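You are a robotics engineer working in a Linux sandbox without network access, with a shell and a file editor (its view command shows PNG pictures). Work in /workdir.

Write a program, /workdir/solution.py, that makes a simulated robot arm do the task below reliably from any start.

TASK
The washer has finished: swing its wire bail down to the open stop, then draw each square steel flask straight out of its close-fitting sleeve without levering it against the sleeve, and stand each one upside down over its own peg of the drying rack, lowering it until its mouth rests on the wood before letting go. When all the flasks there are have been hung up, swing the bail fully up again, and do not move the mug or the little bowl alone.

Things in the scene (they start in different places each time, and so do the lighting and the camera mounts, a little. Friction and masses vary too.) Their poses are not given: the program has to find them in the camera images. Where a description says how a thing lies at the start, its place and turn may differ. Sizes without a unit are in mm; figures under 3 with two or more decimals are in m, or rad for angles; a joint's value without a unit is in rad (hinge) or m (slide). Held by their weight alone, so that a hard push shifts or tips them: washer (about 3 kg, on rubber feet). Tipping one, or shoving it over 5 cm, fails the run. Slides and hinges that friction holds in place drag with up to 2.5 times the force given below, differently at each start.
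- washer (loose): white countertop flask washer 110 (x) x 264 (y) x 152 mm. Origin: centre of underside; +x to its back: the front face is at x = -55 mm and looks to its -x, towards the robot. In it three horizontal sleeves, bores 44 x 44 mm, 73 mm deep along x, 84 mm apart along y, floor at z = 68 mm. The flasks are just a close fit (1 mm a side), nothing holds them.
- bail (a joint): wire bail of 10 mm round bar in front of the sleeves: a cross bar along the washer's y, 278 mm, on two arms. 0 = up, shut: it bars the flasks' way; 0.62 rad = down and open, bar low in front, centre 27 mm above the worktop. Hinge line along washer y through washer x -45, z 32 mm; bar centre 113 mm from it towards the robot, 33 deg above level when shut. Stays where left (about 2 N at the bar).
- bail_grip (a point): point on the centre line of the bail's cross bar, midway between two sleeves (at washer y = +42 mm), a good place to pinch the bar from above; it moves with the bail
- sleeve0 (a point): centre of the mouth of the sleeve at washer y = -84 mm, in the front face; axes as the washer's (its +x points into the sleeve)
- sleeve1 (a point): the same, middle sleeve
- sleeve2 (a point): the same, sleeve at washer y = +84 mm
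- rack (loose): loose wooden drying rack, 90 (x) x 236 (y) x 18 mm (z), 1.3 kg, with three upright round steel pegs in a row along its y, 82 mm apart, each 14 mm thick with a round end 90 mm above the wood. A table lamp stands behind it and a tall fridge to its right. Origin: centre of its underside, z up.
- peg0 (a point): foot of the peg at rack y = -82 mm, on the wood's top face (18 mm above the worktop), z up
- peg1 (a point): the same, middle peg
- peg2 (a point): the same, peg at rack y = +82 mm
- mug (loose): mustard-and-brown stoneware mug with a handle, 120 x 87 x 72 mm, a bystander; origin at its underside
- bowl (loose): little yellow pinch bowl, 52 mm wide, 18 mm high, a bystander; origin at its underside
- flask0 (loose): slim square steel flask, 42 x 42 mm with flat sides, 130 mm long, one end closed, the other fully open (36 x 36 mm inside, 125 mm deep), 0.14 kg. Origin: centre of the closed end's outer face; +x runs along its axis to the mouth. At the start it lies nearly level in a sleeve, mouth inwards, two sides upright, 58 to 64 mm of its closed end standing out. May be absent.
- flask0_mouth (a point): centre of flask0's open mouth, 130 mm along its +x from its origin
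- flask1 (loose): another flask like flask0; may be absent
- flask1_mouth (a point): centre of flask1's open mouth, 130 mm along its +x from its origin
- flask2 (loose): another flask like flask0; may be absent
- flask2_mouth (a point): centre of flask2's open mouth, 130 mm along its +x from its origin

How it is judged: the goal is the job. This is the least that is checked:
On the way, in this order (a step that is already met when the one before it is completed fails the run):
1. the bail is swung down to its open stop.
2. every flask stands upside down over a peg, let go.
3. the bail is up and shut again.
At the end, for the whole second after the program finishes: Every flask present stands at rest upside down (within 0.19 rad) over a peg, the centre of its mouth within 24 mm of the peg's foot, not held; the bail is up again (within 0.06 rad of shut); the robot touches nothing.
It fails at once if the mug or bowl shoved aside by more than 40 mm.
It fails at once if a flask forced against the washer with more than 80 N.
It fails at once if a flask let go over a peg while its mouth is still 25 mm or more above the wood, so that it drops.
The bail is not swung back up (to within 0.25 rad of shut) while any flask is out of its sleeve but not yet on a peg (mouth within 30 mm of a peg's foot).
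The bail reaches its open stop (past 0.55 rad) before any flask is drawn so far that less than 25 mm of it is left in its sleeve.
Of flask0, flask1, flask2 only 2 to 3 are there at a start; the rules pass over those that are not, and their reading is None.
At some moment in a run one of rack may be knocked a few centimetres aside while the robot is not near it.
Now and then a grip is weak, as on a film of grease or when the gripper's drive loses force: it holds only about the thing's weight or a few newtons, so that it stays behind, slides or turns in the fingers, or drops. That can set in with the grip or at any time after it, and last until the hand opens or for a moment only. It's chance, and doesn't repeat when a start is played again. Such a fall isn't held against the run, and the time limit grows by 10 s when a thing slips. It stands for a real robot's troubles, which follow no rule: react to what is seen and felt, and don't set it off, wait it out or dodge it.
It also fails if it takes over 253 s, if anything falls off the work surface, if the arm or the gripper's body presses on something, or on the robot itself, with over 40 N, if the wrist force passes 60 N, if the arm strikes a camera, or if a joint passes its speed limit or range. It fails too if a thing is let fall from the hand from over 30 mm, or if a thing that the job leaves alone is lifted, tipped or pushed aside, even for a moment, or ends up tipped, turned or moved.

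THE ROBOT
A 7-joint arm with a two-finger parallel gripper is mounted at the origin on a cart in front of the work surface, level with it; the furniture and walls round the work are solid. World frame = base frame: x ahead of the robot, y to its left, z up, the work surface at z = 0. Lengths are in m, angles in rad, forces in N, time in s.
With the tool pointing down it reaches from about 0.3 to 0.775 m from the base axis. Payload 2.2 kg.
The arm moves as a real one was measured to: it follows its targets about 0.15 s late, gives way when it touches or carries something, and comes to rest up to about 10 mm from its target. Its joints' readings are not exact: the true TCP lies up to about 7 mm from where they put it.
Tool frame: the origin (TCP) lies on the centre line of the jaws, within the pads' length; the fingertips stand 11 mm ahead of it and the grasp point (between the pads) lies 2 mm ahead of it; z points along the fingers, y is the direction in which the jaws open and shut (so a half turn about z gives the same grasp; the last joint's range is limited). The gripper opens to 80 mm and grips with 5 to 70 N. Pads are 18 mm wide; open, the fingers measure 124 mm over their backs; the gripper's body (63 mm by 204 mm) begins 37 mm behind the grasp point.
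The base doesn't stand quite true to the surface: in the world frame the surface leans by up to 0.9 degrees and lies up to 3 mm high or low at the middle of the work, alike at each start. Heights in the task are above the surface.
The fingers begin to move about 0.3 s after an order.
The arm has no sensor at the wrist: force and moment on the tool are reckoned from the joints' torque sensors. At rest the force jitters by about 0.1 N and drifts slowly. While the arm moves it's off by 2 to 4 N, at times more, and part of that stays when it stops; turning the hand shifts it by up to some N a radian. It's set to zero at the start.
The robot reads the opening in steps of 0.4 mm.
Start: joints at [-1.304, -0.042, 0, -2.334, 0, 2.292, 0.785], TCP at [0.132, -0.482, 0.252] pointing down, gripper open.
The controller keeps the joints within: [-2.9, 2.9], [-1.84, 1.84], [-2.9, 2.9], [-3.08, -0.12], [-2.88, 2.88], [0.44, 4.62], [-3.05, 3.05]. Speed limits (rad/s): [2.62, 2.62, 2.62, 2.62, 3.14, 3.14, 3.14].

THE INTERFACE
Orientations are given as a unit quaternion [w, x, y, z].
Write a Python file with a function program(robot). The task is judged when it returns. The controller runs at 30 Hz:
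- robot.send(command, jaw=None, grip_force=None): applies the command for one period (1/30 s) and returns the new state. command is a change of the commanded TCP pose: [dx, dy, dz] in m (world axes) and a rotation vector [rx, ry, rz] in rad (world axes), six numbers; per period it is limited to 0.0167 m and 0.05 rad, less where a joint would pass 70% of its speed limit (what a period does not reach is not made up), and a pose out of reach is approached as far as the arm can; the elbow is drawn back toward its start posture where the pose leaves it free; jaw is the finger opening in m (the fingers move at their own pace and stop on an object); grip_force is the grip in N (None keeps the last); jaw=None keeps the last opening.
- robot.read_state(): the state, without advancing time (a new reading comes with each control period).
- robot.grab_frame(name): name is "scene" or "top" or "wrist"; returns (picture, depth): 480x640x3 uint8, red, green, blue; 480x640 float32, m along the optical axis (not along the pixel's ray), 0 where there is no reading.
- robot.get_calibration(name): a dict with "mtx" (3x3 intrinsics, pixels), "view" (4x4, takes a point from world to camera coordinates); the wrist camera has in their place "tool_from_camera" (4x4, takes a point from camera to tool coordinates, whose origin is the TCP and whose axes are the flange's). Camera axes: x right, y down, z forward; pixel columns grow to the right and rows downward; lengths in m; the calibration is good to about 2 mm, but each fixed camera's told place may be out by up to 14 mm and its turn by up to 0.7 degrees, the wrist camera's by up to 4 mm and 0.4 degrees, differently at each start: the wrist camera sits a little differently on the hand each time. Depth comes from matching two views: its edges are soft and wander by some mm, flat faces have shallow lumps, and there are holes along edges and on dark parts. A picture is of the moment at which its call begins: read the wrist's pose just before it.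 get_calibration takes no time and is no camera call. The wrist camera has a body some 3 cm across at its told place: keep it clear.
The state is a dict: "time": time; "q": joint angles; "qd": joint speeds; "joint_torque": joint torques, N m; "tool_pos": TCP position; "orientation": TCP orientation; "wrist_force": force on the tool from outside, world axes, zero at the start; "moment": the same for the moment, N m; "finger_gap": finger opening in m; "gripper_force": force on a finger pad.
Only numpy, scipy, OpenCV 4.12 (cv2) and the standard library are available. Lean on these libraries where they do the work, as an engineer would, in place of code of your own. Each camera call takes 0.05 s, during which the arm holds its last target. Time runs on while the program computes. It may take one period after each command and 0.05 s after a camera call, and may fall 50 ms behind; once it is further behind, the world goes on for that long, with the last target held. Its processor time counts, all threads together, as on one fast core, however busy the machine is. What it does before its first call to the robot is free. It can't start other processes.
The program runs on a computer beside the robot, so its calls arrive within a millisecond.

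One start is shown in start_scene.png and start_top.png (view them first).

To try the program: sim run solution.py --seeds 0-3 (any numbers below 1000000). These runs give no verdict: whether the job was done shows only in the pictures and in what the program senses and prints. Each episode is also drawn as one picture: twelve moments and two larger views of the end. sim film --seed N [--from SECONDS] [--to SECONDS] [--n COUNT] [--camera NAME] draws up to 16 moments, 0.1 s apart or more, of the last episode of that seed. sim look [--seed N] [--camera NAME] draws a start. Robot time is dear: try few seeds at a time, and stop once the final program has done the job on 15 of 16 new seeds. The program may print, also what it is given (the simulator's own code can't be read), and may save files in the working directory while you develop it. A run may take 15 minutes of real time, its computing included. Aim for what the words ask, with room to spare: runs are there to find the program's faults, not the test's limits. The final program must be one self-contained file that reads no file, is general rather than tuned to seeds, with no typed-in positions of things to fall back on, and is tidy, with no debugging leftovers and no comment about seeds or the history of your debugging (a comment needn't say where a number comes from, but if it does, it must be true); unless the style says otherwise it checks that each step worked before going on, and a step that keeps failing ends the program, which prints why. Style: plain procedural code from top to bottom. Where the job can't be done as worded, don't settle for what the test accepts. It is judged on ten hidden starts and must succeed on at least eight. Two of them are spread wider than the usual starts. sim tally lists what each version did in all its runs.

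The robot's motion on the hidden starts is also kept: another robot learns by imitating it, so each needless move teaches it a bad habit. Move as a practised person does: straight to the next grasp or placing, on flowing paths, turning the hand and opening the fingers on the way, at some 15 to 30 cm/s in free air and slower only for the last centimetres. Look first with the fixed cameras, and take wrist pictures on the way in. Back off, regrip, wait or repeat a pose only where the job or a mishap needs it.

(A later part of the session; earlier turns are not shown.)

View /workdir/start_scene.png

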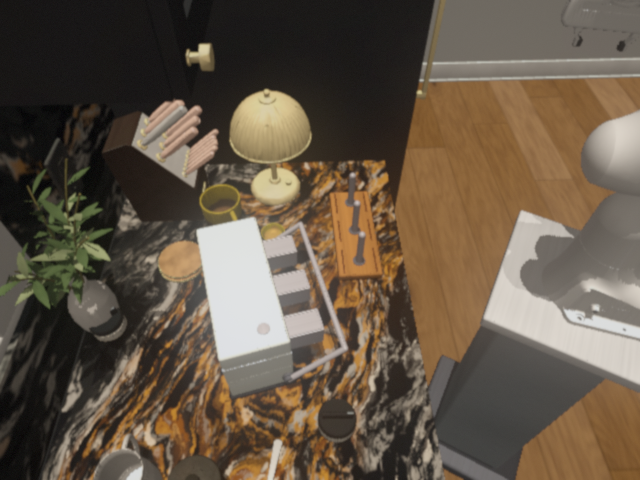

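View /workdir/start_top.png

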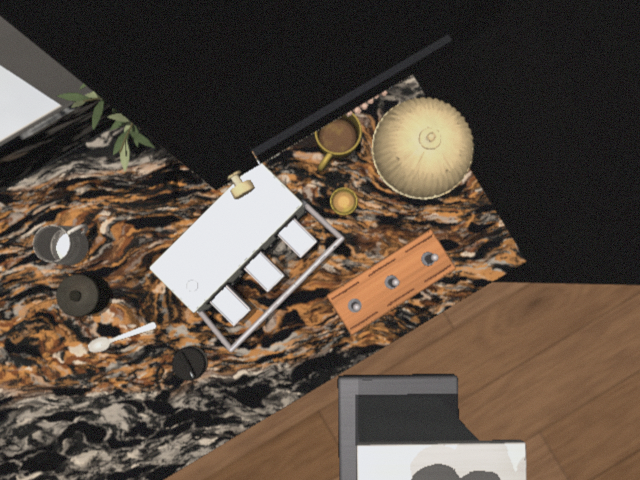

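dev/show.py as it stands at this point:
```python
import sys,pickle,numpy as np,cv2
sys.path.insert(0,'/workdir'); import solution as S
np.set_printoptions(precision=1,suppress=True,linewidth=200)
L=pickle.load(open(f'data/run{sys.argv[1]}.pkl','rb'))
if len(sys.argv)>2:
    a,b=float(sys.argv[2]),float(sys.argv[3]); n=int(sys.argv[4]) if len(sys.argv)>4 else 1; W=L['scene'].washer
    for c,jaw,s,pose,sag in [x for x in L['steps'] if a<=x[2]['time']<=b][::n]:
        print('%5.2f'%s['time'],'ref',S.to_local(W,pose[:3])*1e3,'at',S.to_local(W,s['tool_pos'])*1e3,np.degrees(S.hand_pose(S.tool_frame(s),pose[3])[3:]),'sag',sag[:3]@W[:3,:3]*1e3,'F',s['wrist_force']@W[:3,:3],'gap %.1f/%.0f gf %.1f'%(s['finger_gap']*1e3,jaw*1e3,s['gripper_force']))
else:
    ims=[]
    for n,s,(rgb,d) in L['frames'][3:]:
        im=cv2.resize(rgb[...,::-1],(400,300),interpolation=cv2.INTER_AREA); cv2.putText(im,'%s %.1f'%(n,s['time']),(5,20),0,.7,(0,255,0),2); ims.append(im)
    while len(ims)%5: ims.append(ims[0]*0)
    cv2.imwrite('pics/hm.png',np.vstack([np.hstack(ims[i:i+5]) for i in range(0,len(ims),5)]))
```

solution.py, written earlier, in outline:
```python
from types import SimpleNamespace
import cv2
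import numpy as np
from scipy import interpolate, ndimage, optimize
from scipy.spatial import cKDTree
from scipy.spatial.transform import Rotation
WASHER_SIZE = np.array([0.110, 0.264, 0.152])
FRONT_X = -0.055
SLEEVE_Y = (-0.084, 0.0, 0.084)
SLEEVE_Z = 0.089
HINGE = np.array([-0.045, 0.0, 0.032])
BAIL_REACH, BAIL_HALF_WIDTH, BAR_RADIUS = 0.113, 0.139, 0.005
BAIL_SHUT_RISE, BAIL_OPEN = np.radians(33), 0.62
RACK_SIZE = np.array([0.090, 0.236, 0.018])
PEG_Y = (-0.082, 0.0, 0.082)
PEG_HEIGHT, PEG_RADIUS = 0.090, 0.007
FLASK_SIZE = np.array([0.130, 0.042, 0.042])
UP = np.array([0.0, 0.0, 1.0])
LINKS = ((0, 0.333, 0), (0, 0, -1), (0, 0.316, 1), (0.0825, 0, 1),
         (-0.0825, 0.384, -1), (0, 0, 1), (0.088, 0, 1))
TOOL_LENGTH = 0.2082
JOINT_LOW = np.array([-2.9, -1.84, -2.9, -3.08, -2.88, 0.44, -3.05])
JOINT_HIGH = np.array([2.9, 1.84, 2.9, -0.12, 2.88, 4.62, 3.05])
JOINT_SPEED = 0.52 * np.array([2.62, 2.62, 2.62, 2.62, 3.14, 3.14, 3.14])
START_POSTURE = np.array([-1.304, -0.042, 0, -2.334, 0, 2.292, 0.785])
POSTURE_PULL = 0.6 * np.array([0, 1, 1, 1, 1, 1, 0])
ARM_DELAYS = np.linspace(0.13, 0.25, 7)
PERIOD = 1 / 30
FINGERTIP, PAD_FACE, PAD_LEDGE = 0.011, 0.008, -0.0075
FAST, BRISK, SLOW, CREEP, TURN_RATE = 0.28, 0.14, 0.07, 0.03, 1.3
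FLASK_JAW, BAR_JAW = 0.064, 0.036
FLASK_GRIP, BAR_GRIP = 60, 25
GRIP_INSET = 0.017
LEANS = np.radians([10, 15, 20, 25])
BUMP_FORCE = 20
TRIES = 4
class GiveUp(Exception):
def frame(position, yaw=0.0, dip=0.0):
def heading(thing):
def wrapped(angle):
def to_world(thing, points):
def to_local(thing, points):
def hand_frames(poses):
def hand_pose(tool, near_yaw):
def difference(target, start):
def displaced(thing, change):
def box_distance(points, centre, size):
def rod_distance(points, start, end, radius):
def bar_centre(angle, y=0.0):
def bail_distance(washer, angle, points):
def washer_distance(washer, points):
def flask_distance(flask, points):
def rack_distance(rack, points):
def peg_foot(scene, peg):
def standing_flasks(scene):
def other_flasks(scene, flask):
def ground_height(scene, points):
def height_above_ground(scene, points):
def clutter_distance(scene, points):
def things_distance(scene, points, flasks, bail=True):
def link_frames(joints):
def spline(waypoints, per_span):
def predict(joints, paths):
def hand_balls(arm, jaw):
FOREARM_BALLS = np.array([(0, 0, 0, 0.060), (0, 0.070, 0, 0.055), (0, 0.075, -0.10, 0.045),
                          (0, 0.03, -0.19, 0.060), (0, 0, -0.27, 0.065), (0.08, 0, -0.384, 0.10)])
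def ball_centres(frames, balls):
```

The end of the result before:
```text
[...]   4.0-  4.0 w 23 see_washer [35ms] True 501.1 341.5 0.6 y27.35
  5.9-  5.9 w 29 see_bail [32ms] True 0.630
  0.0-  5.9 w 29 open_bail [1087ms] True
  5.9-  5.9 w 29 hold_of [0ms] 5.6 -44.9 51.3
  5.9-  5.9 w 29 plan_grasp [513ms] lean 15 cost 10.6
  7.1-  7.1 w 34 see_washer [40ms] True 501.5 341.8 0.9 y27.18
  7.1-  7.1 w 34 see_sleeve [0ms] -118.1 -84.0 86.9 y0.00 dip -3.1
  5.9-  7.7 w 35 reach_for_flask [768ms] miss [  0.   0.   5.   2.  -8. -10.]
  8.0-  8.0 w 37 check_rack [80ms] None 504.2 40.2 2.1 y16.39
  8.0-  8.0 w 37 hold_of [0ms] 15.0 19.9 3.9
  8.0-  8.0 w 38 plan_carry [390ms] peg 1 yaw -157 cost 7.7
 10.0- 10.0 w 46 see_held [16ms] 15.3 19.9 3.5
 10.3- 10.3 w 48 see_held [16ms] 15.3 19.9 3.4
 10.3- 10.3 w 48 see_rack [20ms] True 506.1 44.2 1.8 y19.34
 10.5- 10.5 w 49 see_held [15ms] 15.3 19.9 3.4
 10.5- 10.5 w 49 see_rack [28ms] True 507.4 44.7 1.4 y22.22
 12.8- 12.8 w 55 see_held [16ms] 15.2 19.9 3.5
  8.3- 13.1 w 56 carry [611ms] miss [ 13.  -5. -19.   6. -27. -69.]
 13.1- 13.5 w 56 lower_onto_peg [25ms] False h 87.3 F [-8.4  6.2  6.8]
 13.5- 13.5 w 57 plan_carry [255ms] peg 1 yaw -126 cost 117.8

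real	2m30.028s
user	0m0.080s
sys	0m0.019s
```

```bash
cd /workdir; cat data/run4.txt; echo; cat data/run3.txt | grep -v see_held; python3 dev/show.py 1
```

View /workdir/pics/hm.png

View /workdir/pics/film_18_0.png

```text
  0.0-  0.0 w  2 start_arm [4ms] 
  0.0-  0.0 w  9 survey [1109ms] W 514.3 384.6 0.0 y54.53 R 468.5 145.6 0.0 y52.03 [0, 1, 2]
  3.6-  3.6 w 20 see_washer [64ms] True 518.1 385.0 0.4 y55.09
  4.0-  4.0 w 22 see_washer [27ms] True 517.0 383.9 1.0 y55.44
  5.8-  5.8 w 29 see_bail [20ms] True 0.620
  0.0-  5.8 w 29 open_bail [1067ms] True
  5.8-  5.8 w 29 hold_of [0ms] 5.9 -43.6 49.1
  5.8-  5.8 w 29 plan_grasp [443ms] lean 20 cost 8.8
  6.9-  6.9 w 33 see_washer [36ms] True 515.9 383.9 0.9 y56.07
  6.9-  6.9 w 33 see_sleeve [4ms] -115.8 -84.0 88.2 y0.00 dip -2.4
  5.8-  7.4 w 34 reach_for_flask [661ms] miss [-7. -1.  6. -7.  4.  5.]
  7.4-  7.4 w 34 hold_of [0ms] 18.9 -0.8 -8.2
  7.4-  8.2 w 37 reach_for_flask [81ms] miss [ 3.  1. -2. -3.  2. -7.]
  8.5-  8.5 w 39 check_rack [81ms] None 472.3 146.0 -0.2 y52.03
  8.5-  8.5 w 39 hold_of [0ms] 19.0 17.1 0.5
  8.5-  8.5 w 40 plan_carry [398ms] peg 0 yaw 112 cost 6.4
 10.5- 10.5 w 47 see_held [20ms] 19.0 17.1 0.4
 10.8- 10.8 w 49 see_held [20ms] 19.0 17.1 0.3
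 10.8- 10.8 w 49 see_rack [30ms] True 477.5 141.2 0.9 y52.78
 11.2- 11.2 w 55 see_held [20ms] 19.0 17.1 0.2
 11.2- 11.2 w 55 see_rack [24ms] True 477.1 141.2 0.1 y52.56
 11.9- 11.9 w 58 see_held [19ms] 18.8 17.1 0.3
  8.8- 12.1 w 58 carry [604ms] miss [  0.  -3. -11. -57. -57.  51.]
 12.1- 13.6 w 62 lower_onto_peg [110ms] True h 4.8 F [-6.1 -7.6  5. ]
  8.2- 13.6 w 62 hang_flask [1277ms] True
 13.6- 13.6 w 62 hold_of [0ms] -72.0 -109.1 -46.2
 13.6- 13.6 w 62 plan_grasp [388ms] lean 20 cost 10.3
 16.4- 16.4 w 70 see_washer [40ms] True 516.7 384.4 2.0 y55.80
 16.4- 16.4 w 70 see_sleeve [4ms] -111.9 0.0 86.4 y0.00 dip -2.6
 13.6- 17.1 w 71 reach_for_flask [753ms] miss [-1.  2. -0. -2. -0.  8.]
 17.3- 17.3 w 73 check_rack [78ms] None 477.1 141.2 0.1 y52.56
 17.3- 17.3 w 73 hold_of [0ms] 20.6 20.3 0.6
 17.3- 17.3 w 74 plan_carry [392ms] peg 1 yaw 112 cost 6.7
 19.4- 19.4 w 85 see_held [24ms] 17.0 20.3 -1.9
 19.7- 19.7 w 86 see_held [20ms] 17.1 20.3 -1.8
 19.7- 19.7 w 86 see_rack [24ms] True 477.5 142.6 0.3 y52.98
 20.1- 20.1 w 88 see_held [24ms] 17.0 20.3 -1.8
 20.1- 20.1 w 88 see_rack [28ms] True 477.6 142.2 0.7 y53.07
 20.8- 20.8 w 91 see_held [20ms] 16.9 20.3 -1.8
 17.6- 21.1 w 91 carry [585ms] miss [  2.  -3. -13. -55. -47.  44.]
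 21.1- 22.6 w 94 lower_onto_peg [105ms] True h 2.0 F [-4.5 -8.1  3.7]
 17.1- 22.6 w 94 hang_flask [1239ms] True
 22.6- 22.6 w 95 hold_of [0ms] -73.6 -101.7 -39.7
 22.6- 22.6 w 95 plan_grasp [432ms] lean 15 cost 8.9
 25.3- 25.3 w103 see_washer [40ms] True 517.3 386.3 -0.3 y56.04
 25.3- 25.3 w103 see_sleeve [3ms] -114.8 84.0 87.6 y0.00 dip -2.8
 22.6- 26.0 w104 reach_for_flask [834ms] miss [-1.  3.  2. -2. -4. 18.]
 26.2- 26.2 w107 check_rack [69ms] None 477.6 142.2 0.7 y53.07
 26.2- 26.2 w107 hold_of [0ms] 15.3 20.3 3.4
 26.2- 26.2 w108 plan_carry [404ms] peg 2 yaw 120 cost 5.9
 28.3- 28.3 w117 see_held [20ms] 15.4 20.3 3.1
 28.6- 28.6 w119 see_held [18ms] 15.4 20.3 3.0
 28.6- 28.6 w119 see_rack [27ms] True 477.7 144.0 -0.9 y52.89
 28.9- 28.9 w121 see_held [16ms] 15.5 20.3 3.1
 28.9- 28.9 w121 see_rack [24ms] True 478.1 144.1 -0.6 y53.21
 29.8- 29.8 w124 see_held [20ms] 15.3 20.3 3.1
 26.6- 30.0 w124 carry [641ms] miss [  3.  -5. -10. -70. -64.  69.]
 30.0- 31.6 w128 lower_onto_peg [133ms] True h -0.8 F [-5.2 -8.8  5.5]
 26.0- 31.6 w128 hang_flask [1342ms] True

  0.0-  0.0 w  2 start_arm [3ms] 
  0.0-  0.0 w  4 survey [938ms] W 564.8 359.2 0.0 y36.15 R 506.3 24.9 0.0 y39.12 [0, 1, 2]
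  3.6-  3.6 w 17 see_washer [68ms] True 566.9 365.2 1.8 y36.23
  3.9-  3.9 w 20 see_washer [39ms] True 566.1 364.5 1.7 y36.14
  5.8-  5.8 w 27 see_bail [24ms] True 0.620
  0.0-  5.8 w 27 open_bail [965ms] True
  5.8-  5.8 w 27 hold_of [0ms] 11.3 -46.5 51.0
  5.8-  5.8 w 27 plan_grasp [431ms] lean 25 cost 8.1
  6.9-  6.9 w 31 see_washer [36ms] True 565.6 364.4 1.4 y36.28
  6.9-  6.9 w 31 see_sleeve [4ms] -116.3 -84.0 87.8 y0.00 dip -2.9
  5.8-  7.5 w 33 reach_for_flask [661ms] miss [  1.   1.   3. -11. -10.   4.]
  7.8-  7.8 w 35 check_rack [76ms] None 508.4 30.9 1.4 y39.12
  7.8-  7.8 w 35 hold_of [0ms] 25.3 20.1 3.0
  7.8-  7.8 w 35 plan_carry [428ms] peg 0 yaw 156 cost 6.8
 10.4- 10.4 w 47 see_rack [32ms] True 509.4 25.3 2.2 y39.00
 10.6- 10.6 w 48 see_rack [21ms] True 509.6 25.3 2.5 y38.84
  8.1- 12.2 w 52 carry [610ms] miss [ 10.  -5. -19.  -2. -18.  32.]
 12.2- 13.8 w 56 lower_onto_peg [105ms] True h 0.4 F [-3.2 -2.6 -0.9]
  7.5- 13.8 w 56 hang_flask [1298ms] True
 13.8- 13.8 w 56 hold_of [0ms] 114.7 -122.2 -40.6
 13.8- 13.8 w 56 plan_grasp [393ms] lean 25 cost 10.8
 17.4- 17.4 w 65 see_washer [40ms] True 566.2 365.1 1.1 y36.06
 17.4- 17.4 w 65 see_sleeve [0ms] -117.6 0.0 87.6 y0.00 dip -2.9
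 13.8- 18.0 w 66 reach_for_flask [823ms] miss [-2.  2.  2. -1. -2. 20.]
 18.3- 18.3 w 68 check_rack [72ms] None 509.6 25.3 2.5 y38.84
 18.3- 18.3 w 68 hold_of [0ms] 25.3 20.6 2.0
 18.3- 18.3 w 68 plan_carry [351ms] peg 1 yaw 156 cost 6.7
 20.9- 20.9 w 79 see_rack [24ms] True 510.3 26.7 1.3 y39.26
 21.1- 21.1 w 80 see_rack [24ms] True 510.2 26.4 1.7 y38.86
 18.6- 22.7 w 85 carry [630ms] miss [  8.  -6. -15.  -8. -33.  38.]
 22.7- 24.3 w 88 lower_onto_peg [106ms] True h -0.9 F [-4.4 -1.8 -0.9]
 18.0- 24.3 w 88 hang_flask [1243ms] True
 24.3- 24.3 w 88 hold_of [0ms] 114.5 -124.8 -38.2
 24.3- 24.3 w 88 plan_grasp [439ms] lean 25 cost 9.7
 27.9- 27.9 w 96 see_washer [24ms] True 565.9 367.0 1.0 y36.34
 27.9- 27.9 w 96 see_sleeve [0ms] -114.9 84.0 87.4 y0.00 dip -3.0
 24.3- 28.6 w 97 reach_for_flask [829ms] miss [-1.  2.  1.  7.  6. 14.]
 28.9- 28.9 w100 check_rack [76ms] None 510.2 26.4 1.7 y38.86
 28.9- 28.9 w100 hold_of [0ms] 25.3 20.0 1.9
 28.9- 28.9 w100 plan_carry [377ms] peg 2 yaw 84 cost 5.8
 31.7- 31.7 w113 see_rack [28ms] True 510.4 27.5 0.8 y39.04
 32.0- 32.0 w115 see_rack [21ms] True 509.8 27.2 1.4 y39.09
 29.2- 32.5 w118 carry [654ms] miss [  2. -10. -15. -46.  -2.  30.]
 32.5- 34.2 w121 lower_onto_peg [135ms] True h -1.2 F [-4.8 -1.   7.4]
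 28.6- 34.2 w121 hang_flask [1340ms] True
```

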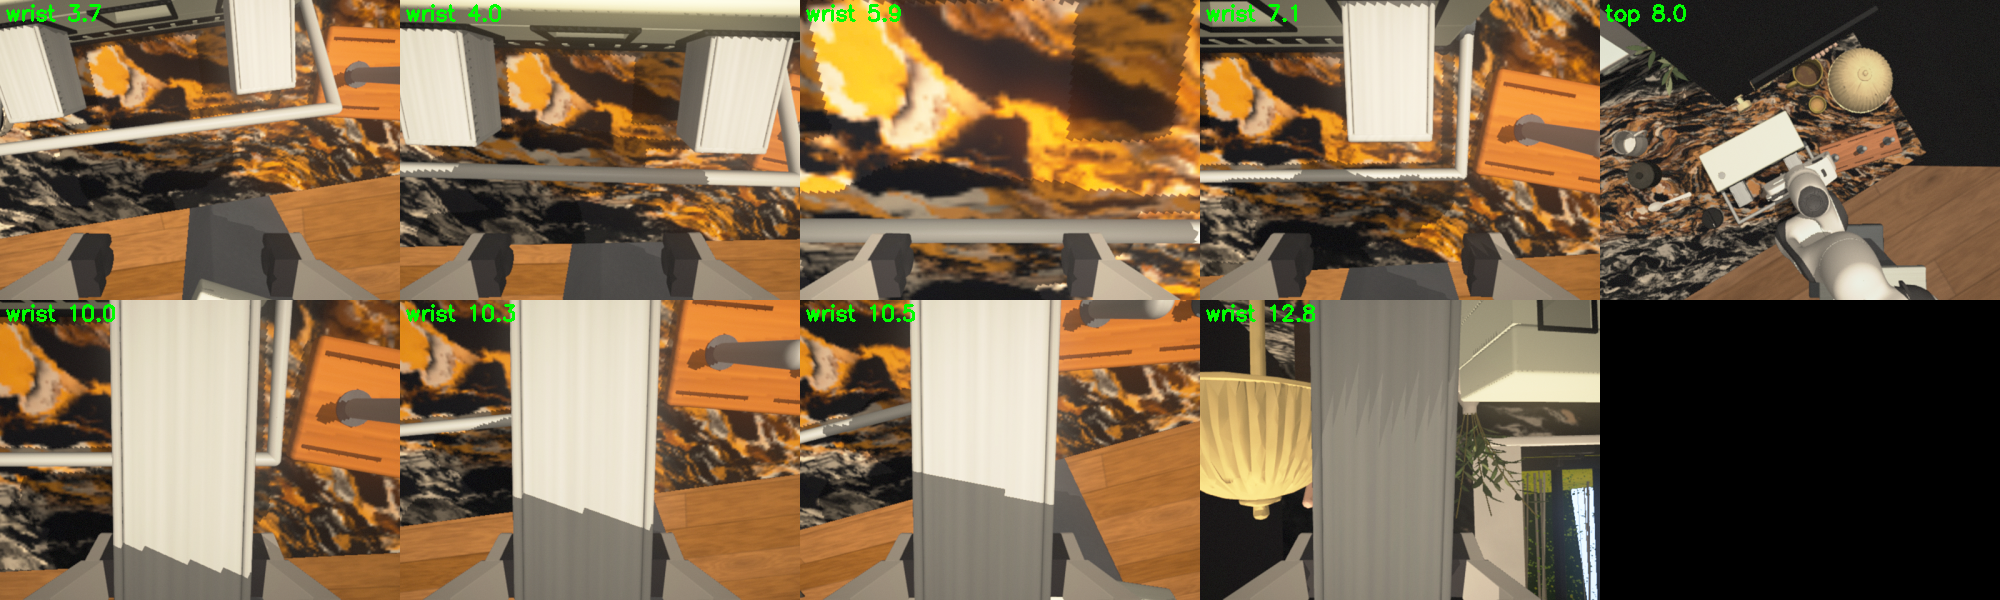

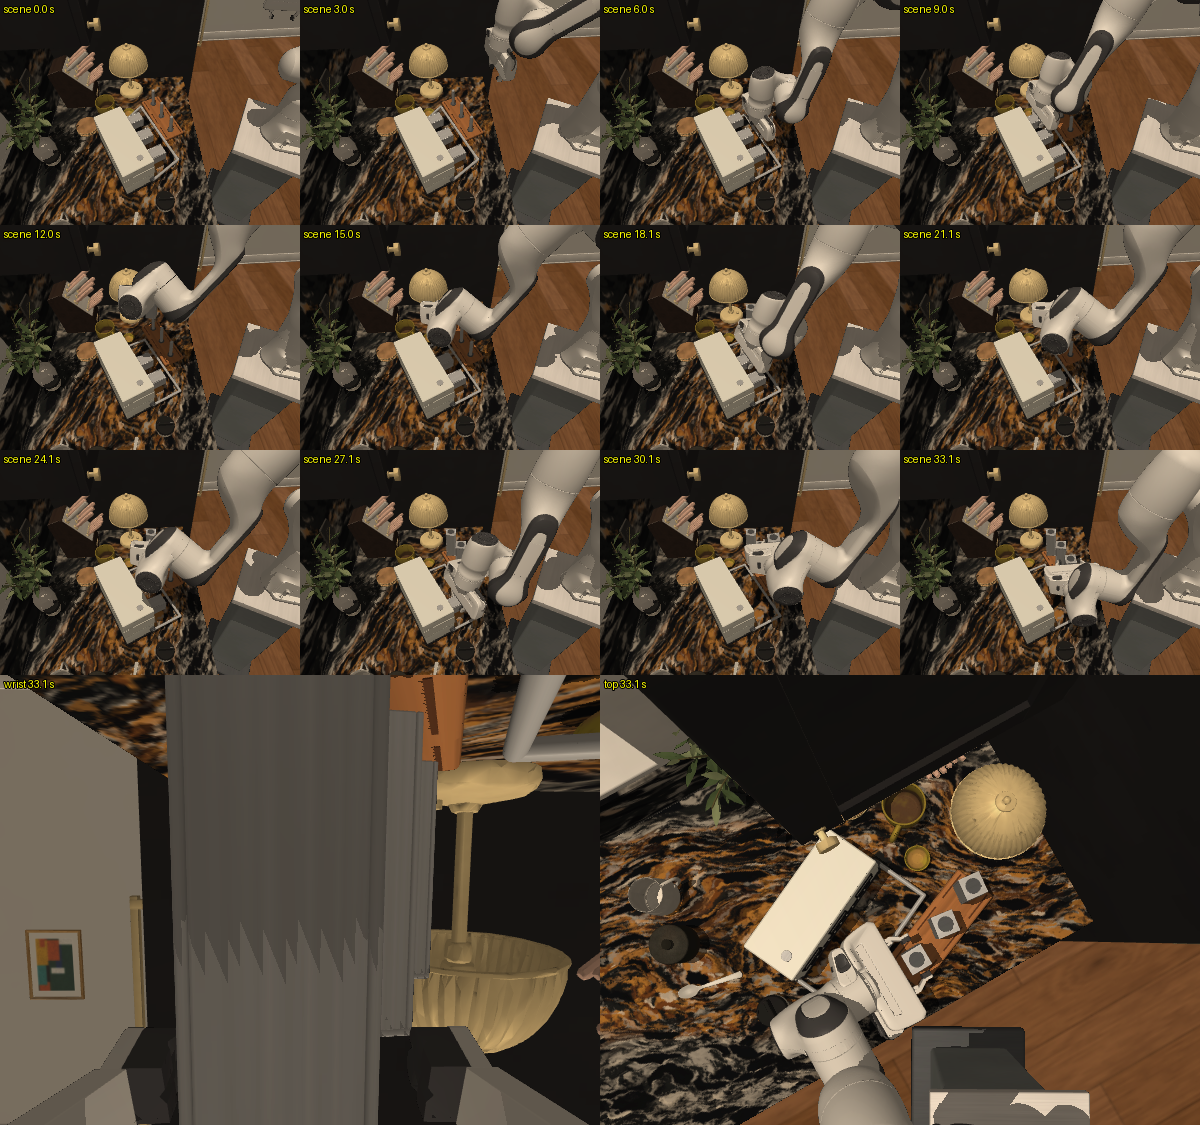

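```bash
cd /workdir; python3 dev/show.py 4 6.1 7.6 2; cat > dev/mouth.py <<'E'
import sys,pickle,re,numpy as np
sys.path.insert(0,'/workdir'); import solution as S
np.set_printoptions(precision=1,suppress=True,linewidth=200)
for k in sys.argv[1:]:
    L=pickle.load(open(f'data/run{k}.pkl','rb')); sc=L['scene']
    for line in L['calls']:
        m=re.search(r'see_held \[\S+\] (\S+) (\S+) (\S+)',line)
        if m: hold=np.array([np.radians(float(m[1])),float(m[2])/1e3,float(m[3])/1e3])
        m=re.search(r'plan_carry.*peg (\d)',line)
        if m: peg=int(m[1])
        m=re.search(r'see_rack \[\S+\] True (\S+) (\S+) (\S+) y(\S+)',line)
        if m: sc.rack=S.frame(np.array([float(m[i]) for i in (1,2,3)])/1e3,np.radians(float(m[4])))
        if 'lower_onto' in line:
            a,b=float(line[:5]),float(line[6:11]); st=[x[2] for x in L['steps'] if a-.4<=x[2]['time']<=b+.5]
            M=np.array([S.to_world(S.tool_frame(s)@S.in_hand(*hold),[.13,0,0])-S.peg_foot(sc,peg) for s in st])*1e3; F=np.array([s['wrist_force'] for s in st])
            o=[]
            for h in (105,92,75,50,20,5):
                i=np.argmax(M[:,2]<h); o.append('h%d %s F%s'%(h,M[i,:2],F[i].round().astype(int)))
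            print(k,'peg',peg,' | '.join(o),'end',M[-1],F[-1])
E
python3 dev/mouth.py 1 2 3 4
```

```text
 6.12 ref [-162.4  -39.5   45.4] at [-162.3  -39.5   43.2] [55.2  5.8 -0.3] sag [-5.4  0.7  3.5] F [-16.3   3.6   7. ] gap 64.1/64 gf 4.8
 6.19 ref [-162.5  -39.5   50.5] at [-162.2  -39.5   43.3] [55.3  5.8 -0.4] sag [-5.4  0.7  3.5] F [-16.4   3.5   5. ] gap 64.1/64 gf 3.8
 6.26 ref [-162.8  -39.5   59.6] at [-162.   -39.7   43.8] [55.3  5.9 -0.4] sag [-5.4  0.7  3.3] F [-12.    1.5  -2.5] gap 64.1/64 gf 0.4
 6.33 ref [-163.1  -39.5   72.2] at [-160.6  -40.7   45.9] [55.4  6.1 -0.6] sag [-5.2  0.6  2.6] F [-10.2   2.6  -3. ] gap 64.1/64 gf 0.0
 6.39 ref [-163.4  -39.5   87.1] at [-157.6  -42.9   51.8] [55.5  6.7 -0.9] sag [-4.4  0.1  1.2] F [-12.3   0.4  -3.9] gap 64.1/64 gf 0.0
 6.46 ref [-163.8  -39.5  103.9] at [-153.9  -45.2   62.4] [55.5  7.3 -1.2] sag [-2.9 -0.9 -0.6] F [-11.2   2.2  -3.2] gap 64.1/64 gf 0.0
 6.53 ref [-164.1  -40.   121.9] at [-150.6  -46.7   77.7] [55.5  7.6 -1.4] sag [-0.5 -2.3 -2.4] F [-11.7  -0.   -5. ] gap 64.1/64 gf 0.0
 6.59 ref [-162.5  -49.9  131.6] at [-148.3  -47.7   97.3] [55.4  7.6 -1.5] sag [ 2.3 -3.8 -3.6] F [-10.4   1.7  -2.2] gap 64.1/64 gf 0.0
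 6.66 ref [-160.5  -61.1  135.9] at [-147.4  -50.3  118.9] [55.2  8.6 -1.4] sag [ 5.3 -5.3 -3.8] F [-6.7  3.1 -0.7] gap 64.1/64 gf 0.0
 6.72 ref [-158.6  -71.7  139.9] at [-150.4  -55.8  136.1] [55.  10.6 -1.1] sag [ 8.  -6.7 -2.8] F [-8.5  2.1 -0.3] gap 64.1/64 gf 0.0
 6.79 ref [-153.1  -80.9  139.7] at [-157.6  -62.6  145.3] [54.9 12.4 -0.2] sag [ 9.  -7.3 -0.7] F [-11.2   3.5  -0.2] gap 64.1/64 gf 0.0
 6.86 ref [-142.9  -83.6  131.2] at [-163.9  -70.5  148.1] [54.9 14.6  0.6] sag [ 7.8 -7.1  1.3] F [-10.5   1.7  -0.2] gap 64.1/64 gf 0.0
 6.97 ref [-134.   -83.7  122.6] at [-164.1  -77.6  139.9] [55.5 16.9  0.8] sag [ 5.3 -6.6  2.6] F [-12.4   1.3  -0.5] gap 64.1/64 gf 0.0
 7.04 ref [-126.5  -83.8  115.4] at [-157.7  -75.5  130.7] [55.8 17.5  0.8] sag [ 0.7 -5.1  3.5] F [-12.6   1.1  -1.6] gap 64.1/64 gf 0.0
 7.11 ref [-120.3  -84.   109.5] at [-148.2  -72.6  122.3] [56.2 18.4  0.7] sag [-3.1 -3.   4. ] F [-11.4   2.5  -2.2] gap 64.1/64 gf 0.0
 7.17 ref [-115.1  -84.   104.5] at [-137.   -71.   114.9] [56.4 19.6  0.5] sag [-4.6 -0.6  3.6] F [-10.    2.2  -3. ] gap 64.1/64 gf 0.0
 7.24 ref [-110.7  -84.1  100.2] at [-127.   -72.3  108.5] [56.5 20.6  0.4] sag [-5.2  1.8  3.1] F [-19.1   1.7   3.7] gap 64.1/64 gf 5.9
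 7.31 ref [-107.   -84.1   96.6] at [-124.6  -76.   102.9] [56.  20.9  0.4] sag [-6.   3.4  2.8] F [-16.8   1.7  -2.6] gap 64.1/64 gf 1.4
 7.38 ref [-124.8  -74.2  105.7] at [-120.3  -79.8   99.5] [55.9 21.3  0.4] sag [-6.   3.4  2.8] F [-9.7 -0.  -2.1] gap 64.1/64 gf 0.0
 7.44 ref [-124.8  -74.2  105.7] at [-118.3  -80.1   97.4] [55.9 21.4  0.6] sag [-7.1  3.5  2.6] F [-11.   -0.6  -4.7] gap 64.1/64 gf 0.0
 7.51 ref [-124.6  -74.2  105.6] at [-118.1  -79.2   97.3] [56.  21.4  0.6] sag [-7.7  3.3  1.6] F [-9.4 -0.2 -3.1] gap 64.1/64 gf 0.0
 7.58 ref [-123.6  -74.7  105. ] at [-117.3  -78.2   97.7] [56.1 21.4  0.7] sag [-5.8  2.3 -0.1] F [-9.3  0.4 -3.4] gap 64.1/64 gf 0.0
1 peg 1 h105 [-12.4   1.2] F[-5  3 -6] | h92 [-8.4  1.1] F[-13   3  14] | h75 [-43.2   4.2] F[-6 -1 -7] | h50 [-43.2   4.2] F[-6 -1 -7] | h20 [-43.2   4.2] F[-6 -1 -7] | h5 [-43.2   4.2] F[-6 -1 -7] end [-0.   5.3 87.3] [-8.4  6.2  6.8]
2 peg 1 h105 [-7.9 -4. ] F[-1  0 -1] | h92 [-7.6 -1.8] F[-1  1  0] | h75 [-6.7 -1.7] F[-3  2 -4] | h50 [-4.2 -1.7] F[-2 -2 -2] | h20 [ 0.  -0.1] F[-3 -1 -4] | h5 [ 3.3 -0.6] F[-3 -1 -2] end [10.8 -1.9 -0.9] [-1.5 -0.  -2.4]
2 peg 2 h105 [-5.7 97.9] F[-1  1 -2] | h92 [-4.8 -0.2] F[-1  1 -4] | h75 [-3.  -3.6] F[-2  0 -3] | h50 [ 1.6 -2.3] F[-2  0 -3] | h20 [ 1.3 -3.1] F[-1  0 -4] | h5 [ 2.5 -1.2] F[-2  1 -2] end [ 2.5 -0.7 -4.2] [-4.  -1.3 -3.6]
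3 peg 0 h105 [-11.7   4.8] F[-1 -3 -1] | h92 [-10.5   3.9] F[-3 -1 -4] | h75 [-4.3  1.5] F[-2 -5 -3] | h50 [-0.7  1.4] F[-1 -4 -4] | h20 [-0.3  0.2] F[-1 -4 -3] | h5 [1.8 0.3] F[-1 -3 -3] end [6.6 0.  2.1] [-1.3 -1.9 -2.3]
3 peg 1 h105 [-10.3   3.8] F[ 0 -3 -3] | h92 [-12.1   3.8] F[ 0 -3 -2] | h75 [-7.7  0.8] F[-3 -2 -3] | h50 [-2.   0.9] F[-1 -4 -3] | h20 [0.1 0.3] F[-1 -2 -3] | h5 [2.2 0.8] F[-1 -2 -2] end [ 8.1  1.7 -0. ] [-1.9 -3.5 -2.7]
3 peg 2 h105 [-7.1  0.2] F[-1 -2 -1] | h92 [-6.8 -1.2] F[-1 -2 -3] | h75 [-3.6 -0.3] F[-2  0 -2] | h50 [ 1.4 -2.2] F[-1 -1 -3] | h20 [ 1.1 -3.9] F[-2 -3 -3] | h5 [ 0.7 -2.2] F[-2 -1 -2] end [ 0.7 -1.8 -1.2] [-4.7 -1.2  7. ]
4 peg 0 h105 [-7.5 -3.6] F[-4 -8  4] | h92 [-7.5 -4. ] F[-2 -9  5] | h75 [-5.7 -3.5] F[-4 -8  4] | h50 [-1.6 -2.2] F[ -4 -10   4] | h20 [ 1.  -0.8] F[ -4 -10   3] | h5 [ 4.8 -0.9] F[-6 -8  4] end [11.7 -1.9  8.1] [-4.7 -7.5  5.1]
4 peg 1 h105 [-6.5 -3.3] F[-3 -8  5] | h92 [-6.1 -4.8] F[-3 -9  6] | h75 [-3.6 -4. ] F[-3 -8  3] | h50 [ 0.1 -2.1] F[-3 -7  4] | h20 [ 2.1 -1. ] F[-5 -8  4] | h5 [ 5.  -0.4] F[-3 -7  4] end [11.5 -0.6  4.9] [ -3.4 -10.6   5.5]
4 peg 2 h105 [-6.1 -3.7] F[-4 -8  4] | h92 [-5.4 -5.1] F[-3 -9  4] | h75 [-2.8 -4.3] F[-4 -9  5] | h50 [ 0.1 -1.7] F[-5 -8  5] | h20 [ 1.3 -0.6] F[-2 -9  3] | h5 [4.2 0.4] F[-2 -9  2] end [ 6.1  0.8 -0.5] [-3.3 -8.7  3.2]
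```

```bash
cd /workdir; cat > dev/jid.py <<'E'
import sys,pickle,numpy as np,cv2
sys.path.insert(0,'/workdir'); import solution as S
np.set_printoptions(precision=4,suppress=True,linewidth=200)
def shadow(k,gain=.02,w=np.array([0,1,1,1,1,1,0])):
    L=pickle.load(open(f'data/run{k}.pkl','rb')); st=L['steps']
    t=np.array([x[2]['time'] for x in st]); Q=np.array([x[2]['q'] for x in st]); QD=np.array([x[2]['qd'] for x in st]); Fo=np.array([x[2]['wrist_force'] for x in st]); tau=np.array([x[2]['joint_torque'] for x in st])
    q=S.START_POSTURE.copy(); C=S.link_frames(q[None])[0,7]; out=[];Js=[]
    for x in st:
        C=S.displaced(C,x[0])
        for it in range(3):
            F=S.link_frames(q[None])[0]; z=F[:7,:3,2]; J=np.vstack([np.cross(z,F[7,:3,3]-F[:7,:3,3]).T,z.T]); n=(it==0)*gain*w*(S.START_POSTURE-q)
            q=q+n+J.T@np.linalg.solve(J@J.T+1e-5*np.eye(6),S.difference(C,F[7])-J@n)
        out.append(q);Js.append(J)
    return dict(t=t,Q=Q,QD=QD,F=Fo,C=np.array(out),J=np.array(Js),tau=tau)
if __name__=='__main__':
  D={k:shadow(k) for k in (1,2,3,4)}; pickle.dump(D,open('data/jid.pkl','wb'))
  d=D[3]; t=d['t']; im=np.full((7*170,1900,3),255,np.uint8)
  Cl=np.array([np.interp(t-.19+1/30,t,d['C'][:,j]) for j in range(7)]).T
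  for j in range(7):
    y0=j*170+85; cv2.line(im,(0,y0),(1900,y0),(180,180,180))
    for v,sc,col in((d['Q'][:,j]-Cl[:,j],1500,(0,0,255)),(-np.gradient(Cl[:,j],t),50,(200,100,0))):
        cv2.polylines(im,[np.c_[t*75,y0-v*sc].astype(np.int32)],False,col)
  for s in range(26): cv2.putText(im,str(s),(s*75,12),0,.4,(0,0,0))
  cv2.imwrite('pics/hm.png',im)
E
python3 dev/jid.py
```

View /workdir/pics/hm.png

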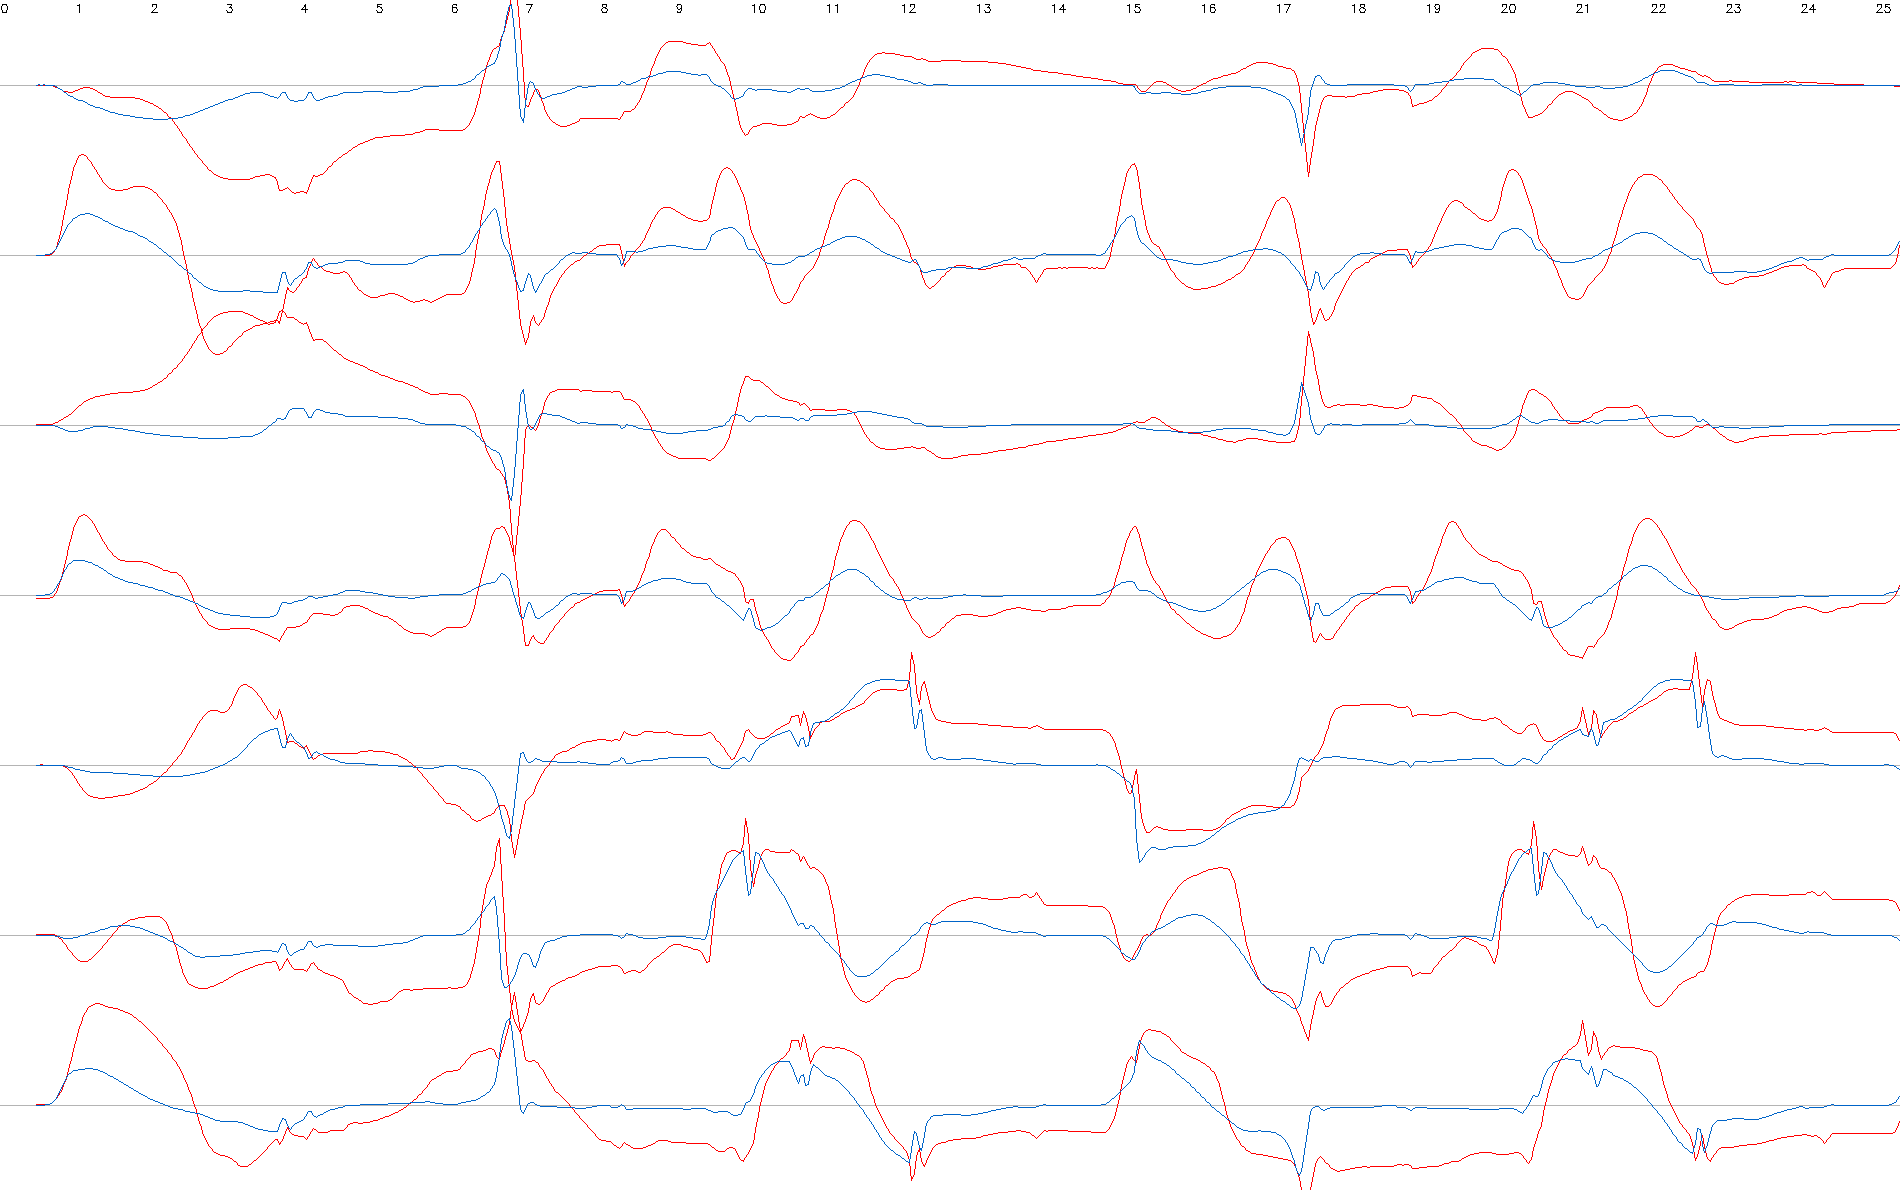

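```bash
cd /workdir; cat > dev/jid2.py <<'E'
import pickle,numpy as np
from scipy.optimize import least_squares
np.set_printoptions(precision=4,suppress=True,linewidth=200)
D=pickle.load(open('data/jid.pkl','rb')); W=np.array([1,1,1,.3,.3,.3]); h=1/120
def model(x,d):
    t=d['t']; tt=np.arange(t[0]-.1,t[-1]+.1,h); u=d['C'][np.clip(np.searchsorted(t-1/30,tt+1e-6)-1,0,None)]
    tau=x[1:8]; b=x[8:15]; t2=x[15]; q=u[0].copy(); f=q.copy(); o=np.zeros_like(u); a=1-np.exp(-h/tau); a2=1-np.exp(-h/t2)
    for i in range(len(tt)):
        f=f+a2*(u[i]-f); e=f-q; q=q+a*(e-np.clip(e,-b,b)*x[16]); o[i]=q
    return np.array([np.interp(t-x[0],tt,o[:,j]) for j in range(7)]).T
def res(x,d): 
    r=(d['J']@(d['Q']-model(x,d))[...,None])[...,0]*W
    return r[d['t']>1]
x=np.r_[.06,[.1]*7,[.005]*4,[.02]*3,.03,1.]
r=least_squares(lambda x:np.concatenate([res(x,d).ravel() for d in D.values()]),x,bounds=(np.r_[0,[.005]*7,[0]*7,.005,.5],np.r_[.3,[.4]*7,[.05]*7,.2,1.001]),x_scale=.01,loss='soft_l1',f_scale=.002,max_nfev=15)
print('delay',r.x[0],'tau',r.x[1:8],'b',r.x[8:15],r.x[15:])
for k,d in D.items():
    print(k,res(r.x,d).std(0)*1e3,res(r.x,d).mean(0)*1e3)
    r2=least_squares(lambda y:res(np.r_[r.x[:8],y,r.x[15:]],d).ravel(),r.x[8:15]+1e-4,bounds=(0,.06),x_scale=.01,loss='soft_l1',f_scale=.002,max_nfev=6); print('  ',r2.x)
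E
OMP_NUM_THREADS=1 python3 dev/jid2.py
```

```text
delay 0.08455240877970502 tau [0.0799 0.117  0.0852 0.0961 0.1033 0.1073 0.1092] b [0.001  0.0013 0.     0.0072 0.0146 0.0145 0.0173] [0.0218 0.9886]
1 [4.5075 3.7999 5.3319 2.7079 3.3895 2.7619] [ 0.3671  0.201  -0.9657  0.8247  1.5742 -1.4657]
   [0.     0.0052 0.0002 0.0073 0.0112 0.0178 0.011 ]
2 [4.445  3.9694 4.7507 3.4171 2.9387 2.8007] [-0.2728  0.4041 -1.3366  2.1511  0.6422 -0.4838]
   [0.0024 0.0003 0.0014 0.0057 0.0164 0.0148 0.0183]
3 [4.1398 3.7189 4.1582 2.5098 2.6695 2.1956] [-0.4861  0.1483 -1.3237  1.239   1.1306 -0.5448]
   [0.0009 0.0025 0.     0.0087 0.012  0.0155 0.0151]
4 [3.646  4.5107 4.6288 3.7327 2.8917 2.4159] [-0.6978  0.6613 -2.0677  2.2566  0.7213 -0.0827]
   [0.0067 0.     0.0049 0.0061 0.017  0.0134 0.0206]
```

```bash
cd /workdir; cat > dev/jid3.py <<'E'
import sys,pickle,numpy as np
sys.path.insert(0,'/workdir'); import solution as S
from scipy.optimize import least_squares
from scipy.ndimage import gaussian_filter1d as gf
np.set_printoptions(precision=3,suppress=True,linewidth=200)
D=pickle.load(open('data/jid.pkl','rb')); W=np.array([1,1,1,.3,.3,.3])
for d in D.values():
    t=d['t']; d['V']=np.gradient(d['Q'],t,axis=0); d['A']=gf(np.gradient(d['V'],t,axis=0),1,axis=0)
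    F=S.link_frames(d['Q']); z=F[:,:7,:3,2]; o=F[:,:7,:3,3]
    def jac(p,n): J=np.cross(z,p[:,None]-o); J[:,n:]=0; return J.transpose(0,2,1)
    d['Jt']=np.concatenate([jac(F[:,7,:3,3],7),z.transpose(0,2,1)],1)
    d['Jf']=np.concatenate([jac(F[:,7,:3,3]-.1012*F[:,7,:3,2],7),z.transpose(0,2,1)],1)
    d['M']=[J.transpose(0,2,1)@J for J in (jac(o[:,3],3),jac(o[:,4],4),jac(F[:,7,:3,3]-.12*F[:,7,:3,2],7))]
def cmd(d,delay):
    t=d['t']; return np.mean([d['C'][np.clip(np.searchsorted(t-1/30,t-delay+e)-1,0,None)] for e in np.linspace(-.015,.015,7)],0)
def res(x,d,C,jn):
    Kq,Dq,f=x[:7],x[7:14],x[14:21]; kx,kr,dx,dr=x[21:25]; J=d[jn]; JT=J.transpose(0,2,1)
    K=np.diag(Kq)+JT@(np.array([kx]*3+[kr]*3)[:,None]*J); Dm=np.diag(Dq)+JT@(np.array([dx]*3+[dr]*3)[:,None]*J)
    M=sum(m*Mi for m,Mi in zip(x[25:28],d['M']))+np.diag([x[28]]*4+[x[29]]*3)
    tq=Dm@d['V'][...,None]+M@d['A'][...,None]+(f*np.tanh(d['V']/x[30]))[...,None]
    r=(d['Jt']@((d['Q']-C)[...,None]+np.linalg.solve(K,tq)))[...,0]*W
    return r[(d['t']>1)&(abs(d['V']).max(1)>.1)]
x0=np.r_[40,30,50,25,35,25,10,4,6,5,5,3,2,1,[.8]*4,[.4]*3,750,15,37,2,4,3,2,.2,.07,.01]
for jn in ('Jt','Jf'):
  for delay in (.02,.04,.06,.08,.1):
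    Cs=[cmd(d,delay) for d in D.values()]
    f=lambda y:np.concatenate([res(x0*np.exp(y),d,C,jn) for d,C in zip(D.values(),Cs)])
    r=least_squares(lambda y:np.r_[f(y).ravel(),y*.004],0*x0,loss='soft_l1',f_scale=.002,max_nfev=12)
    print(jn,delay,f(0*x0).std(0)*1e3,f(r.x).std(0)*1e3,'\n  ',x0*np.exp(r.x))
E
OMP_NUM_THREADS=1 python3 dev/jid3.py
```

```text
Jt 0.02 [ 6.208  9.736  6.835 10.984  7.101 11.933] [2.925 3.549 4.093 3.026 2.809 2.797] 
   [ 66.898  30.784  31.758  15.853  19.249  16.475   9.23    9.874   6.02    4.086   3.407   3.272   2.693   1.76    1.116   1.05    0.408   0.478   0.662   0.647   0.333 346.488  10.474  40.768
   1.925   4.799   0.746   4.072   0.351   0.187   0.005]
Jt 0.04 [5.138 7.713 5.602 8.619 5.826 8.749] [2.622 3.074 3.816 2.759 2.581 2.456] 
   [170.8    42.459  32.739   9.238  22.935  16.45    8.296  20.514   7.841   3.94    1.971   3.48    2.346   1.448   2.652   1.202   0.295   0.443   0.748   0.655   0.311 375.88   11.141  37.484
   1.844   7.56    0.222   4.151   0.181   0.132   0.004]
Jt 0.06 [4.182 5.79  4.483 6.382 4.704 5.711] [2.37  2.525 3.629 2.638 2.532 2.18 ] 
   [1270.78    61.417   66.78     2.95    48.904   15.385    4.853  119.815   10.282    7.333    0.797    6.544    1.879    0.773   11.76     1.441    0.26     0.439    1.368    0.597    0.204  384.354
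    9.727   30.634    1.443   10.121    0.283    4.114    0.034    0.047    0.005]
Jt 0.08 [3.416 4.099 3.589 4.424 3.84  3.182] [2.279 2.31  3.493 2.444 2.446 1.819] 
   [1775.626   77.034   85.146    2.589   75.443   20.057    4.084  133.712   11.723    7.871    0.792    8.72     2.121    0.583   15.499    1.649    0.27     0.502    1.933    0.708    0.173  449.073
    8.983   28.31     1.163   10.674    0.323    4.063    0.01     0.019    0.005]
Jt 0.1 [2.945 3.028 3.116 3.203 3.395 3.075] [2.189 2.177 3.506 2.392 2.427 1.778] 
   [1681.849   86.933   96.45     1.723  102.518   24.136    2.26    92.418   11.663    6.826    0.836    9.839    2.176    0.283   13.596    1.693    0.259    0.512    2.445    0.732    0.098  438.114
    5.532   19.434    0.601    9.199    0.107    3.385    0.003    0.001    0.006]
Jf 0.02 [ 5.328  8.649  6.66  10.92   6.735 12.237] [1.96  2.577 3.035 2.309 2.365 2.597] 
   [ 36.042  46.62   22.014   8.312  14.7    17.098  11.655   6.419   8.834   3.494   3.773   2.302   2.422   2.004   1.585   1.792   0.331   0.528   0.362   0.56    0.305 571.82    7.534  63.515
   1.529  10.135   0.105   6.872   0.325   0.201   0.004]
Jf 0.04 [4.2   6.598 5.358 8.519 5.382 9.03 ] [1.688 2.183 2.703 2.052 2.115 2.282] 
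   [ 39.244  55.687  23.474   9.653  16.661  17.709  11.714   6.025   9.95    3.389   4.151   2.311   2.15    1.837   1.738   1.934   0.334   0.598   0.434   0.606   0.333 622.763   9.631  57.641
   1.731  10.83    0.157   6.353   0.284   0.161   0.004]
Jf 0.06 [3.182 4.636 4.135 6.224 4.149 5.937] [1.504 1.892 2.501 1.873 1.927 2.017] 
   [ 38.881  65.792  24.561  11.302  20.159  16.708   9.979   4.954  10.952   3.2     4.334   2.473   1.675   1.429   1.718   2.016   0.33    0.646   0.533   0.604   0.317 632.231  11.309  46.783
   1.774  11.169   0.051   5.285   0.226   0.1     0.005]
Jf 0.08 [2.383 2.933 3.093 4.164 3.147 3.226] [1.422 1.729 2.439 1.771 1.845 1.775] 
   [ 35.405  87.118  30.157  13.329  37.584  18.736   8.125   3.667  13.304   3.505   4.792   4.054   1.522   1.069   1.647   2.364   0.393   0.79    0.917   0.683   0.29  734.186  13.181  41.788
   1.782  12.395   0.357   4.568   0.161   0.041   0.005]
Jf 0.1 [2.039 2.223 2.455 2.793 2.602 2.685] [1.421 1.705 2.476 1.776 1.84  1.772] 
   [ 32.15  119.102  34.926  15.143  53.657  25.125   7.051   2.585  16.231   3.25    5.43    4.771   1.668   0.819   1.678   2.9     0.464   0.972   1.239   0.829   0.258 907.068  13.305  36.435
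   1.511  13.924   0.468   4.556   0.051   0.003   0.005]
```

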